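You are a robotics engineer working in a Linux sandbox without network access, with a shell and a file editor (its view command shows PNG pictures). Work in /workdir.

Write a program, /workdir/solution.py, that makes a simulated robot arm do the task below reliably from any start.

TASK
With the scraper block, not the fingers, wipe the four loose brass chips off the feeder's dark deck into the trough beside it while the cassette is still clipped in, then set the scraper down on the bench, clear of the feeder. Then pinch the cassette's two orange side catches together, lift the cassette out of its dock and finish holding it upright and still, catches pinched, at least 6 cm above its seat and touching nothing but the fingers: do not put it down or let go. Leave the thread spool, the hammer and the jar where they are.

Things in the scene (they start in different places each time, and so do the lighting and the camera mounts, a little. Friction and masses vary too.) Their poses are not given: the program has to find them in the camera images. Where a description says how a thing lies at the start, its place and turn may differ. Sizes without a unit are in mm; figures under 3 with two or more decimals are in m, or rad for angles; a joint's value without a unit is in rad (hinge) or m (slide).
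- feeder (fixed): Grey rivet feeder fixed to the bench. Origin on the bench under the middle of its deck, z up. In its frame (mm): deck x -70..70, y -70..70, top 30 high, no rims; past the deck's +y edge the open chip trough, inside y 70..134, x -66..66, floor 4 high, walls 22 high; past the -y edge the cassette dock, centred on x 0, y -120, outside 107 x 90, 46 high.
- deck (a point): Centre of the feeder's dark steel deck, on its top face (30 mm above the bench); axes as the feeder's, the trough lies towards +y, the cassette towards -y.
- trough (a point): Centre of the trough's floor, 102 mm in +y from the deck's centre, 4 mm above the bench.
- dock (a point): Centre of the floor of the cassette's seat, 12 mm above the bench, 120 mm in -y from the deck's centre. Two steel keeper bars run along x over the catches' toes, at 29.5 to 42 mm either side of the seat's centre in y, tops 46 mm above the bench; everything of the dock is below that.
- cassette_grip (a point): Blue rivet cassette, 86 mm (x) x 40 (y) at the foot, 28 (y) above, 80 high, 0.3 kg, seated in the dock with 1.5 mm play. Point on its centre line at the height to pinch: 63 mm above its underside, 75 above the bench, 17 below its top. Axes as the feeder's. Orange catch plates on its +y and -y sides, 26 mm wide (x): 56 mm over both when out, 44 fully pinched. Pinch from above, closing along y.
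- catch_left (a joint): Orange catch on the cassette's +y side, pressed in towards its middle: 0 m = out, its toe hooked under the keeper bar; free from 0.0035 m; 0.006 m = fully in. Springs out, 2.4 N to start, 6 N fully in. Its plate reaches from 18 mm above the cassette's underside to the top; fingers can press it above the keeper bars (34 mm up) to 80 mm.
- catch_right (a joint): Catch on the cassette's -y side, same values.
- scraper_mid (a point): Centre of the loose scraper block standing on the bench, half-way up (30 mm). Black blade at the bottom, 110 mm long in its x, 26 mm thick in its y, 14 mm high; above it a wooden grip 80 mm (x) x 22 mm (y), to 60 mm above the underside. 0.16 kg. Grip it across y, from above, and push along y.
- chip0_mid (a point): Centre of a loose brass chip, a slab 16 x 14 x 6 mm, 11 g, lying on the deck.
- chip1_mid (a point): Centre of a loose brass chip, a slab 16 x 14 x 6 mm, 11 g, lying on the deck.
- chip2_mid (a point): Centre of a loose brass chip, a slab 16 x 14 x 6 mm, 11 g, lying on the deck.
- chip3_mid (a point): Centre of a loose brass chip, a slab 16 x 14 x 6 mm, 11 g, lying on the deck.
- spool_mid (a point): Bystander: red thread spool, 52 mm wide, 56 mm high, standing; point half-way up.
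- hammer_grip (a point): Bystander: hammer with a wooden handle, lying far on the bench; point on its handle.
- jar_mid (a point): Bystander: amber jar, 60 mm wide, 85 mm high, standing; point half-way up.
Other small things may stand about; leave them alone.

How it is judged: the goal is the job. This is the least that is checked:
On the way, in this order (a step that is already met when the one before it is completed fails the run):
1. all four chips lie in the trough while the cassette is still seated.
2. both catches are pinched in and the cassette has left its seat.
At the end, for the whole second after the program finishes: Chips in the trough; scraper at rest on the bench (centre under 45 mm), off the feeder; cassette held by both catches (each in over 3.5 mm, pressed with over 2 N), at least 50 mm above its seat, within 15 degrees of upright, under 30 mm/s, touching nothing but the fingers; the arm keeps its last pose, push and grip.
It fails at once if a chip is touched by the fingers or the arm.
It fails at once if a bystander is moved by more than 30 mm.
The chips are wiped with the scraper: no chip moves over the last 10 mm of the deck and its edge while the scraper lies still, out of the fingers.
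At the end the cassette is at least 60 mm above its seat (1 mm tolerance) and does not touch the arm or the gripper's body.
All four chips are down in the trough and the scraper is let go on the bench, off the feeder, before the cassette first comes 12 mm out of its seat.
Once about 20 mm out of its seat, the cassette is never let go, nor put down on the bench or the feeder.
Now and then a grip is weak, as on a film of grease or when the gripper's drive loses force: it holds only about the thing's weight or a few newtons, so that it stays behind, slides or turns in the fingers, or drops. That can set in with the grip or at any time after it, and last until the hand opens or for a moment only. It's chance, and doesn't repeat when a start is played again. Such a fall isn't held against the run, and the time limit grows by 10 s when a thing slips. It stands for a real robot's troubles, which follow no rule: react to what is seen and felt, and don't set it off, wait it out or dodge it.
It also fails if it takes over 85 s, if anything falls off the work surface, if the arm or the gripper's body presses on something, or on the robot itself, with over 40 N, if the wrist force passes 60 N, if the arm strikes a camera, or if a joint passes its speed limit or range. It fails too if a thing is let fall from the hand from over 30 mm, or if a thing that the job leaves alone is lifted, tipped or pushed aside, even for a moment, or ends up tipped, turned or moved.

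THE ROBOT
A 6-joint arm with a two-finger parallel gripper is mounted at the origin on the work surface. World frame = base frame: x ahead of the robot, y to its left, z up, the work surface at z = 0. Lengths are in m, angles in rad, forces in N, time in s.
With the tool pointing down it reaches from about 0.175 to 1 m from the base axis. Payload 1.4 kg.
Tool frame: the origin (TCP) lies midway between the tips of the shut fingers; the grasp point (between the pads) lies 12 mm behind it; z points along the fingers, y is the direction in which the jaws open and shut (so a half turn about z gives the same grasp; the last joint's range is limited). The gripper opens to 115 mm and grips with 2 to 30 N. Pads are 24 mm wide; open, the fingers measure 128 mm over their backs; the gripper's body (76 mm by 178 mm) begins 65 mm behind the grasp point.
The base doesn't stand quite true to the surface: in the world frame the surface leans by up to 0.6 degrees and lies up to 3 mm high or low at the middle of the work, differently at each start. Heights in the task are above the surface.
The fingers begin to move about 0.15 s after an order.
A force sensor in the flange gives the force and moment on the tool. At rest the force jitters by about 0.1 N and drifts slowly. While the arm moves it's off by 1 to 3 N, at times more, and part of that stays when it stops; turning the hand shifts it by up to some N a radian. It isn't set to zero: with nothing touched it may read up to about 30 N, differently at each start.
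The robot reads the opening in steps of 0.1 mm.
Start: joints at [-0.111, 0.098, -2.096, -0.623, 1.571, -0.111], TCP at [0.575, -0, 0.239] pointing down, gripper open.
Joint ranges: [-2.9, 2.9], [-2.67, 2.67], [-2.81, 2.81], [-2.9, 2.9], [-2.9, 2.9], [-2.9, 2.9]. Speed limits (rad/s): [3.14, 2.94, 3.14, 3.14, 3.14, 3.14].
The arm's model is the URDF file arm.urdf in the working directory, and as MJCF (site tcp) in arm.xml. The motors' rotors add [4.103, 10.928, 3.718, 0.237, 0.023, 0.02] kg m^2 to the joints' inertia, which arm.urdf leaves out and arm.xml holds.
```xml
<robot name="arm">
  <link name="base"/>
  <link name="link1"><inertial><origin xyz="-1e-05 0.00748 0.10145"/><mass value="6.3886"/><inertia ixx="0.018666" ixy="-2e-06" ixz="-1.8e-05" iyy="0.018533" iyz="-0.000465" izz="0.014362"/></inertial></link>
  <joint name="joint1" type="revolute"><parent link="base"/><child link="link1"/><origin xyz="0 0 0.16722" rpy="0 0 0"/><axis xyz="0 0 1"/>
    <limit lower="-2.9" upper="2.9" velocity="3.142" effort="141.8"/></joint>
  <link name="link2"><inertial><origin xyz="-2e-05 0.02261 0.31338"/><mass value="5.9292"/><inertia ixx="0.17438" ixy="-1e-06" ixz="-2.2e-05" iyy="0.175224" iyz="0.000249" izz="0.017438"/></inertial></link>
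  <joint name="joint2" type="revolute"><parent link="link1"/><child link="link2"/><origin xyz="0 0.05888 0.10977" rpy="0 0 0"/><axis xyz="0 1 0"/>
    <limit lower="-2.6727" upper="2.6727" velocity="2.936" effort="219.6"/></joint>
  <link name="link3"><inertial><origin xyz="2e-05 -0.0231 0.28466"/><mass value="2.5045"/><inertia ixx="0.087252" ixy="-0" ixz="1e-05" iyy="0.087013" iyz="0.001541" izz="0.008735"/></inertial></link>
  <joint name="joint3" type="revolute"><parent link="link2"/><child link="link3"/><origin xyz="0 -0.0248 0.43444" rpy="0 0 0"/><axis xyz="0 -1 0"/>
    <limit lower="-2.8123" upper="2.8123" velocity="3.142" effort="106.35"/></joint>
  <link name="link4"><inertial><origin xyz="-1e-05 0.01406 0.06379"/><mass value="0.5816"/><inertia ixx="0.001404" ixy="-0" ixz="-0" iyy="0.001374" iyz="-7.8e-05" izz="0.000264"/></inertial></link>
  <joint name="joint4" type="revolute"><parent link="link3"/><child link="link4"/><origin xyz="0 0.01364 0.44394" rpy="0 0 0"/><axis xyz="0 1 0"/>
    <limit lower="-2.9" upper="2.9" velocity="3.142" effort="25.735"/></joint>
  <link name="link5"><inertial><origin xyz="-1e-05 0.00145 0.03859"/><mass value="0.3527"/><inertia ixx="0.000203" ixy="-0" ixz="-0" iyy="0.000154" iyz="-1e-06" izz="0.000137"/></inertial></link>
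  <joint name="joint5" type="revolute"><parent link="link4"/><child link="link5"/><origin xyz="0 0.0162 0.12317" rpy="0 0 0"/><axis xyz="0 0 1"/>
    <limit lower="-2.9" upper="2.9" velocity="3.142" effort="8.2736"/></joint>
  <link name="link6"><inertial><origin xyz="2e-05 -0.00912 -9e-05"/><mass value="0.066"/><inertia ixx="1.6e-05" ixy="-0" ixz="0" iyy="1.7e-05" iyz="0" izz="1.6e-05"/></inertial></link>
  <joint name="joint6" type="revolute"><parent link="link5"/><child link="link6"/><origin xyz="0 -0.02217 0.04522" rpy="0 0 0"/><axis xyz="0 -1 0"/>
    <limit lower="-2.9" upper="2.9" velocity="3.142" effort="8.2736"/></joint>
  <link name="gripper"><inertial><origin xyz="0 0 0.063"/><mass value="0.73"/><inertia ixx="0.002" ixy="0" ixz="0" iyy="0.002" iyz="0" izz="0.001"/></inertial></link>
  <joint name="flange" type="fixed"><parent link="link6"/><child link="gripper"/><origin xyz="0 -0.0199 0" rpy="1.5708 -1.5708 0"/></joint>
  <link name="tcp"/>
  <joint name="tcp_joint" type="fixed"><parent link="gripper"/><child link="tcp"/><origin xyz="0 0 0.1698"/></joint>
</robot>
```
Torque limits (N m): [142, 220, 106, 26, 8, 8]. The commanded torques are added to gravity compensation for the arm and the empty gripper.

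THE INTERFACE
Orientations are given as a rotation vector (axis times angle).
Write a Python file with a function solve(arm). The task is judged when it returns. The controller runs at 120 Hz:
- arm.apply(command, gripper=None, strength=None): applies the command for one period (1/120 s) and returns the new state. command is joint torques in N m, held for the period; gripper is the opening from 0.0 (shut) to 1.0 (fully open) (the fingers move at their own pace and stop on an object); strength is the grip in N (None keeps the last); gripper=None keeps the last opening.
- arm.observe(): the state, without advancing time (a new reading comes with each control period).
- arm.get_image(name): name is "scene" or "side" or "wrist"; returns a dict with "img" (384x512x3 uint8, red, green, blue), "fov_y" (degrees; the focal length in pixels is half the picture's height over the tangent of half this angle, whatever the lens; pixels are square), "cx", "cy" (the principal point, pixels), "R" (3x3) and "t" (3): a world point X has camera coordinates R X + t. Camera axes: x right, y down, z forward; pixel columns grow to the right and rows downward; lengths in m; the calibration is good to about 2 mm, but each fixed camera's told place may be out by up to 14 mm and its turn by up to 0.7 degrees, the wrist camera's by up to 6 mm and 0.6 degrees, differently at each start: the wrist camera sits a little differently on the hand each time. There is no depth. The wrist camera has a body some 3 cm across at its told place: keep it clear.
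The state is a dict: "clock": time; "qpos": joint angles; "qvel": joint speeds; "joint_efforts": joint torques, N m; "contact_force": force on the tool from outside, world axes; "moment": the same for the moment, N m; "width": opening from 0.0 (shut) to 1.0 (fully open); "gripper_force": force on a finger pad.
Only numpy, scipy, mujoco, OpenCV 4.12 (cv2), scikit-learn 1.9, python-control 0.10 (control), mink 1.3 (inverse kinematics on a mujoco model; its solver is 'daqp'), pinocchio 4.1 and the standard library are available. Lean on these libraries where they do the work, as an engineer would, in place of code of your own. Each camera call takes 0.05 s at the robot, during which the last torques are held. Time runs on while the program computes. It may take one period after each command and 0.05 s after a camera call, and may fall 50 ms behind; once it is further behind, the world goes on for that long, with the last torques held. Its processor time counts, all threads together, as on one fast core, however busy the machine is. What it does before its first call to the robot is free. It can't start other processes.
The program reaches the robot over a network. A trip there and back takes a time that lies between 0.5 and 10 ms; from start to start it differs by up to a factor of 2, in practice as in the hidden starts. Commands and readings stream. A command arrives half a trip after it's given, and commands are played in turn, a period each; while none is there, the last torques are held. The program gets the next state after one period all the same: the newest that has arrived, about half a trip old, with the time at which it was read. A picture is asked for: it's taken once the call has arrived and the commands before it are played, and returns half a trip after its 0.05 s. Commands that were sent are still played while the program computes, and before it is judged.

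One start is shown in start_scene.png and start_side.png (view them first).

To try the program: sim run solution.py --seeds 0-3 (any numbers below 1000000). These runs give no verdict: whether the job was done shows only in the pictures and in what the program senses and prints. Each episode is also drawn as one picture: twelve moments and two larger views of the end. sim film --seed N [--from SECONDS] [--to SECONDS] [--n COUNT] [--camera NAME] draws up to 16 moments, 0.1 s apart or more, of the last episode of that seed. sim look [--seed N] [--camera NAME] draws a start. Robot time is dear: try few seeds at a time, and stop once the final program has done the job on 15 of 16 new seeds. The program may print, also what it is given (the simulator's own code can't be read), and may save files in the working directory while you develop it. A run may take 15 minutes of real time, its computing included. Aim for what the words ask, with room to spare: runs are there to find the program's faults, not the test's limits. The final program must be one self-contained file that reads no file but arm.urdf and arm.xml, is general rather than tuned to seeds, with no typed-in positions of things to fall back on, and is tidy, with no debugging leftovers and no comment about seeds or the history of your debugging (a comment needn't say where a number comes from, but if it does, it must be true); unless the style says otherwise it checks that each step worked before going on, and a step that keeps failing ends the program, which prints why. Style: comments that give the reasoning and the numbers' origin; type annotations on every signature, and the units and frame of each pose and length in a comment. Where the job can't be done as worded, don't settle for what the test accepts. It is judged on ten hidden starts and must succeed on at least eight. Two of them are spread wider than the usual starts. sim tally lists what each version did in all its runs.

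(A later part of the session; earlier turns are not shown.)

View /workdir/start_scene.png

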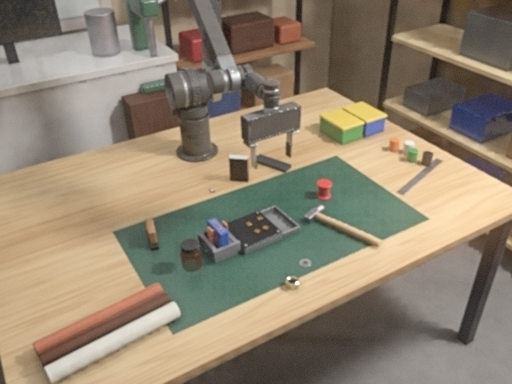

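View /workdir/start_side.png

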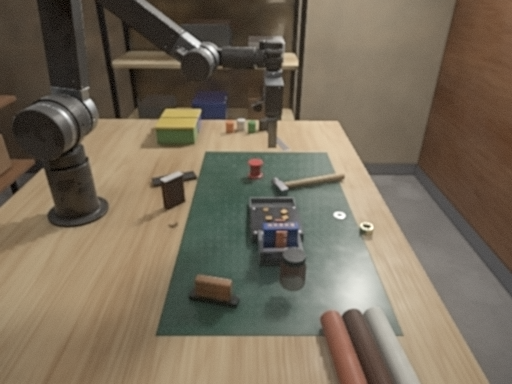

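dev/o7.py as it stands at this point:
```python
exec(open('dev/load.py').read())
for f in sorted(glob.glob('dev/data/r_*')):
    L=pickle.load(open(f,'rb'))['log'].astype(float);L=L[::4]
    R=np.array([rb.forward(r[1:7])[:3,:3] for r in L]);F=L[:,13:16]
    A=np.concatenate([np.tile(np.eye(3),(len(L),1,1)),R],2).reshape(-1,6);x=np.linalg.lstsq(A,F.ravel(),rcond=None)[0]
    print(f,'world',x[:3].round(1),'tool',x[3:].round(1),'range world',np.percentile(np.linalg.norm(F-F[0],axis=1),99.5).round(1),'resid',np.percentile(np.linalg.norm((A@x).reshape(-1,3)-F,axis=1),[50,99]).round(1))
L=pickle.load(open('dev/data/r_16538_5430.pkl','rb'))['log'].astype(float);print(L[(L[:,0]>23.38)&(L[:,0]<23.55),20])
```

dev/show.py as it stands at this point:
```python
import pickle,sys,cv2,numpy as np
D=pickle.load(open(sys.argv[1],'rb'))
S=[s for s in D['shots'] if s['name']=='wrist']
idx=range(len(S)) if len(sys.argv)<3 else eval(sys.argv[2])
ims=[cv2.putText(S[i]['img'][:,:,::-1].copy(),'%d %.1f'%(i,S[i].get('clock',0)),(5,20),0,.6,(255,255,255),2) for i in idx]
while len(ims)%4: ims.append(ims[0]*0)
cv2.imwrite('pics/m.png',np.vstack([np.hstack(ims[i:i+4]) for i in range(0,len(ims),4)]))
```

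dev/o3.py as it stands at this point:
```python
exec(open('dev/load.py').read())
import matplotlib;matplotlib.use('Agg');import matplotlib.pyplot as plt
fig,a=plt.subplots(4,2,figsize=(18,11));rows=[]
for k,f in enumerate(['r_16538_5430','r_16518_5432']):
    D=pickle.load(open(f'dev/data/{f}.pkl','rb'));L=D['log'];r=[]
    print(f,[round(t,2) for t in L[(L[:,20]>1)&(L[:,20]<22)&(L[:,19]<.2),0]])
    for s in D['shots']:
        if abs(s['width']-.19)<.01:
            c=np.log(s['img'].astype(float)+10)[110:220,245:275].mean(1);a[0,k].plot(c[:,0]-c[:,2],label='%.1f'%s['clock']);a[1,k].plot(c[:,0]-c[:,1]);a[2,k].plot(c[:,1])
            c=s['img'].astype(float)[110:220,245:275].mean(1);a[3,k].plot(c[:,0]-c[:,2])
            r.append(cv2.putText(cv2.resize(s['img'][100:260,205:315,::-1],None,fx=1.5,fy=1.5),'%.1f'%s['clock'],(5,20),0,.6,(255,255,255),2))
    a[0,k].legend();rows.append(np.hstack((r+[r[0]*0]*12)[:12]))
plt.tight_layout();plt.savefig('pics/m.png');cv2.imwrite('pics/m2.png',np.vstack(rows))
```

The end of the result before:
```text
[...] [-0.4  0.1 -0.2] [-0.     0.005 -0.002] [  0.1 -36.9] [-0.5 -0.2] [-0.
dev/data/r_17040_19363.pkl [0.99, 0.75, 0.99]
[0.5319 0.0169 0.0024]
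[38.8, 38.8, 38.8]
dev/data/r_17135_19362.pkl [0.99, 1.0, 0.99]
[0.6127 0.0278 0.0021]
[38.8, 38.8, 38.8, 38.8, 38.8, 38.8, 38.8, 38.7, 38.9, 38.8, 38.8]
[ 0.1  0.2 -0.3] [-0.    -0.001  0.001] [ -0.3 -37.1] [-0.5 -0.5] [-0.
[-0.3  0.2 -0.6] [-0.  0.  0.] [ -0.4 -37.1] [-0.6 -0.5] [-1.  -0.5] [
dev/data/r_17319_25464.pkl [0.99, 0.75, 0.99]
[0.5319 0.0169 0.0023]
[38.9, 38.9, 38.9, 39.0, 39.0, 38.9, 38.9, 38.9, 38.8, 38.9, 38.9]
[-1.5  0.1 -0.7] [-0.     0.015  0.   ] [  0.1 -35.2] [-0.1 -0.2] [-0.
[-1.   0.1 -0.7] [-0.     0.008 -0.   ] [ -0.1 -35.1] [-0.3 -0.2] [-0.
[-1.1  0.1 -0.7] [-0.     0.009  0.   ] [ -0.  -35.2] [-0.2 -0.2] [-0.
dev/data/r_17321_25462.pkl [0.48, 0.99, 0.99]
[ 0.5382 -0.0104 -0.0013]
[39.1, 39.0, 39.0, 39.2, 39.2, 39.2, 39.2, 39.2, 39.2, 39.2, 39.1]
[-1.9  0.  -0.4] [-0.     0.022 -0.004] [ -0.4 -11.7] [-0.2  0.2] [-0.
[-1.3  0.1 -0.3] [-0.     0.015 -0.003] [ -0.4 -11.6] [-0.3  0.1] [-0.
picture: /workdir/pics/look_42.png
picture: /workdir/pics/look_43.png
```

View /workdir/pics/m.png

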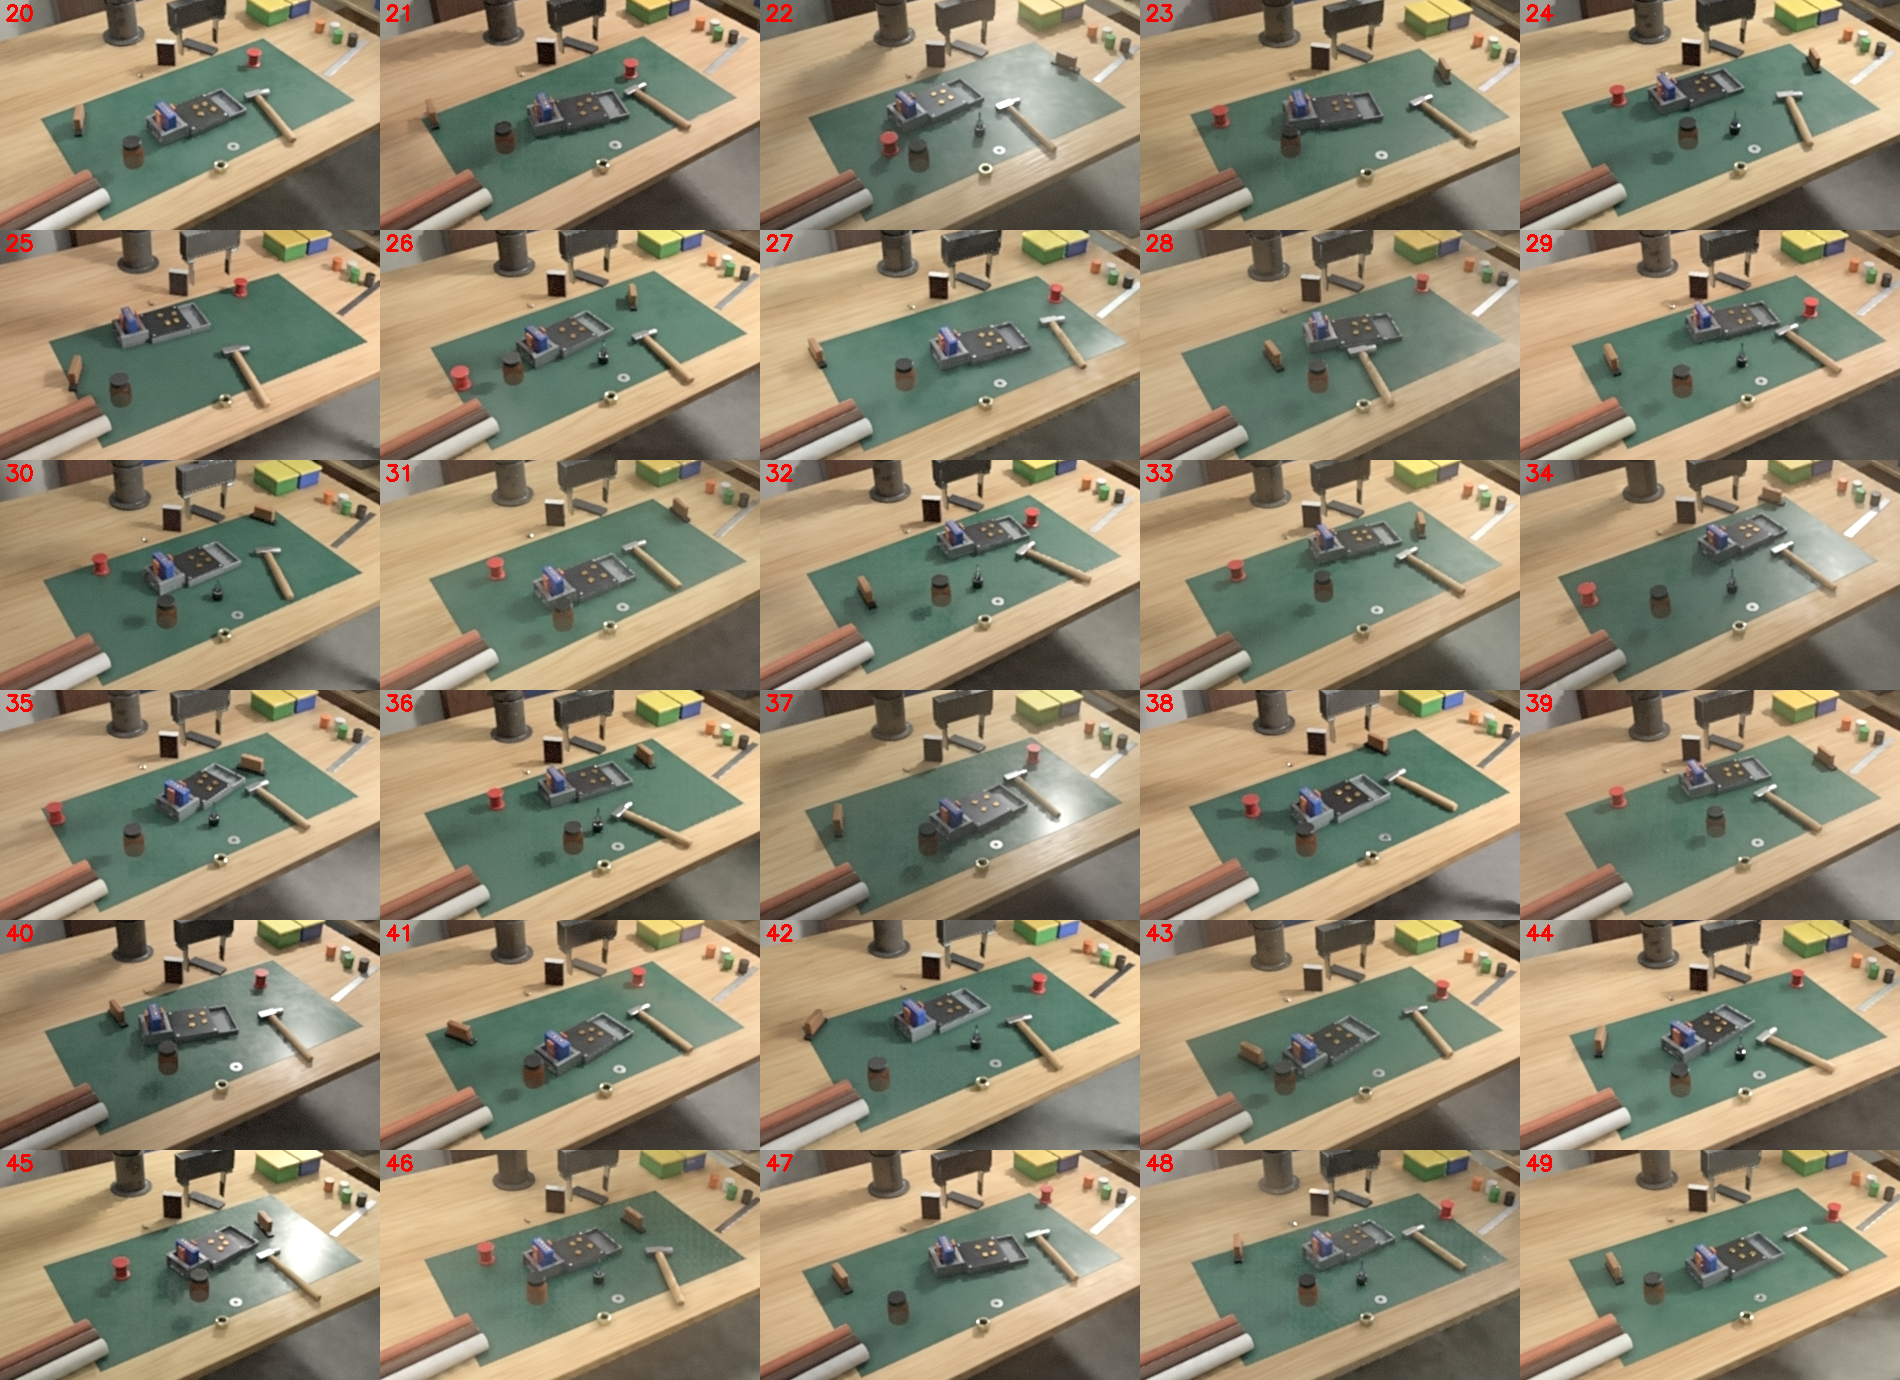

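```bash
cd /workdir; sim run dev/recorded.py --seeds 22,34,35,42,43,45
```

```text
seed 22: ran (32.67 s, 1.08 s of it while the program computed)
  peaks (forces smoothed over 0.04 s; joint_speed as a share of its limit): {'wrist_N': 6.97, 'joint_speed': 0.44}
  printed:
    feeder: 48 marks agree; camera mount corrected by [-1.  -1.4 -2.5] mm
      5.9 s  feeder at [ 0.5036 -0.0678 -0.0005] m, yaw 0.092 rad, with 1203 mm^2 of brass on its deck
      8.4 s  scraper at [ 0.5417  0.4428 -0.002 ] m, yaw 0.37 rad, match 0.73
     24.7 s  scraper at [ 0.5419  0.4433 -0.002 ] m, yaw 0.37 rad, match 0.73
     26.2 s  brass on the deck: 0 mm^2, in the trough: 1004 mm^2
     27.2 s  cassette [ 0.4 -0.2 -0. ] mm off its seat
     31.4 s  done: cassette pinched, 71 mm above its seat
    dev/data/r_17551_1135.pkl
seed 34: ran (29.94 s, 1.0 s of it while the program computed)
  peaks (forces smoothed over 0.04 s; joint_speed as a share of its limit): {'wrist_N': 6.85, 'joint_speed': 0.44}
  printed:
    feeder: 48 marks agree; camera mount corrected by [ 2.5 -2.8 -0.7] mm
      6.2 s  feeder at [ 0.4881  0.1598 -0.0014] m, yaw 0.090 rad, with 1209 mm^2 of brass on its deck
      8.0 s  scraper at [ 0.3371  0.3886 -0.0006] m, yaw 0.41 rad, match 0.70
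     22.5 s  scraper at [ 0.3368  0.3909 -0.0006] m, yaw 0.39 rad, match 0.72
     23.5 s  brass on the deck: 0 mm^2, in the trough: 790 mm^2
     24.4 s  cassette [ 0.2 -0.2  0. ] mm off its seat
     28.6 s  done: cassette pinched, 72 mm above its seat
    dev/data/r_17546_1133.pkl
seed 35: ran (28.99 s, 1.09 s of it while the program computed)
  peaks (forces smoothed over 0.04 s; joint_speed as a share of its limit): {'wrist_N': 7.34, 'joint_speed': 0.52}
  printed:
    feeder: 54 marks agree; camera mount corrected by [-2.1 -2.2 -4.5] mm
      6.0 s  feeder at [0.5361 0.0301 0.0006] m, yaw 0.268 rad, with 1142 mm^2 of brass on its deck
      7.6 s  scraper at [0.5213 0.2423 0.0016] m, yaw 0.53 rad, match 0.73
     21.6 s  scraper at [0.5219 0.2424 0.0016] m, yaw 0.55 rad, match 0.74
     22.5 s  brass on the deck: 0 mm^2, in the trough: 850 mm^2
     23.4 s  cassette [-0.  -0.4  0. ] mm off its seat
     27.7 s  done: cassette pinched, 71 mm above its seat
    dev/data/r_17543_1137.pkl
seed 42: ran (31.56 s, 0.82 s of it while the program computed)
  peaks (forces smoothed over 0.04 s; joint_speed as a share of its limit): {'wrist_N': 7.06, 'joint_speed': 0.46}
  printed:
    feeder: 48 marks agree; camera mount corrected by [ 2.3 -1.3  0.6] mm
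      5.9 s  feeder at [ 0.5076 -0.031   0.0023] m, yaw 0.119 rad, with 1091 mm^2 of brass on its deck
      8.0 s  scraper at [ 0.3737 -0.4256  0.0002] m, yaw -0.80 rad, match 0.66
     23.4 s  scraper at [ 0.3729 -0.4252  0.0002] m, yaw -0.80 rad, match 0.65
     25.1 s  brass on the deck: 0 mm^2, in the trough: 775 mm^2
     26.1 s  cassette [-0.2 -0.3  0. ] mm off its seat
     30.2 s  done: cassette pinched, 72 mm above its seat
    dev/data/r_17547_1136.pkl
seed 43: ran (38.8 s, 1.35 s of it while the program computed)
  peaks (forces smoothed over 0.04 s; joint_speed as a share of its limit): {'wrist_N': 5.86, 'joint_speed': 0.46}
  printed:
    feeder: 47 marks agree; camera mount corrected by [-0.3  3.5  2.1] mm
      5.9 s  feeder at [ 0.61   -0.0663  0.0032] m, yaw 0.204 rad, with 1175 mm^2 of brass on its deck
      7.9 s  scraper at [ 0.5431 -0.3133  0.0033] m, yaw 0.37 rad, match 0.72
     10.4 s  trouble with the scraper: the grip is only 10 N
     12.3 s  scraper at [ 0.5431 -0.313   0.0033] m, yaw 0.36 rad, match 0.72
     14.9 s  trouble with the scraper: the grip is only 14 N
     16.8 s  scraper at [ 0.5428 -0.3127  0.0033] m, yaw 0.35 rad, match 0.70
     30.9 s  scraper at [ 0.5438 -0.3131  0.0033] m, yaw 0.37 rad, match 0.71
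     32.2 s  brass on the deck: 0 mm^2, in the trough: 990 mm^2
     33.2 s  cassette [-0.  -0.2  0. ] mm off its seat
     37.5 s  done: cassette pinched, 72 mm above its seat
    dev/data/r_17618_5020.pkl
seed 45: ran (29.82 s, 1.13 s of it while the program computed)
  peaks (forces smoothed over 0.04 s; joint_speed as a share of its limit): {'wrist_N': 7.41, 'joint_speed': 0.56}
  printed:
    feeder: 54 marks agree; camera mount corrected by [ 0.2 -1.5 -2.8] mm
      6.0 s  feeder at [0.5487 0.0593 0.0027] m, yaw 0.187 rad, with 1180 mm^2 of brass on its deck
      8.3 s  scraper at [0.5197 0.2852 0.0027] m, yaw -0.15 rad, match 0.75
     22.4 s  scraper at [0.52   0.2857 0.0027] m, yaw -0.16 rad, match 0.75
     23.3 s  brass on the deck: 0 mm^2, in the trough: 664 mm^2
     24.3 s  cassette [ 0.2 -0.4  0. ] mm off its seat
     28.5 s  done: cassette pinched, 71 mm above its seat
    dev/data/r_17604_5236.pkl
seed 22 drawn, picture: /workdir/pics/film_25_22.png
seed 34 drawn, picture: /workdir/pics/film_25_34.png
seed 35 drawn, picture: /workdir/pics/film_25_35.png
seed 42 drawn, picture: /workdir/pics/film_25_42.png
seed 43 drawn, picture: /workdir/pics/film_25_43.png
seed 45 drawn, picture: /workdir/pics/film_25_45.png
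6 run
```

```bash
cd /workdir; cat > dev/o8.py <<'E'
exec(open('dev/load.py').read())
import matplotlib;matplotlib.use('Agg');import matplotlib.pyplot as plt
fs=sys.argv[1:];fig,a=plt.subplots(len(fs),1,figsize=(16,2*len(fs)));ims=[]
for k,f in enumerate(fs):
    D=pickle.load(open(f,'rb'));L=D['log'].astype(float)
    a[k].plot(L[:,0],L[:,20],L[:,0],L[:,19]*115/4,L[:,0],L[:,15]-L[0,15]);a[k].set_title(f,fontsize=8);a[k].grid()
    S=D['shots'];i=max(i for i,s in enumerate(S) if s['width']>.9)
    ims.append(np.vstack([S[j]['img'][:,:,::-1] for j in(i-2,i-1,-1)]))
plt.tight_layout();plt.savefig('pics/m.png');cv2.imwrite('pics/m2.png',cv2.resize(np.hstack(ims),None,fx=.62,fy=.62,interpolation=cv2.INTER_AREA))
E
python dev/o8.py dev/data/r_17618_5020.pkl dev/data/r_17551* dev/data/r_17546* dev/data/r_17543* dev/data/r_17547* dev/data/r_17604*
```

View /workdir/pics/m.png

View /workdir/pics/m2.png

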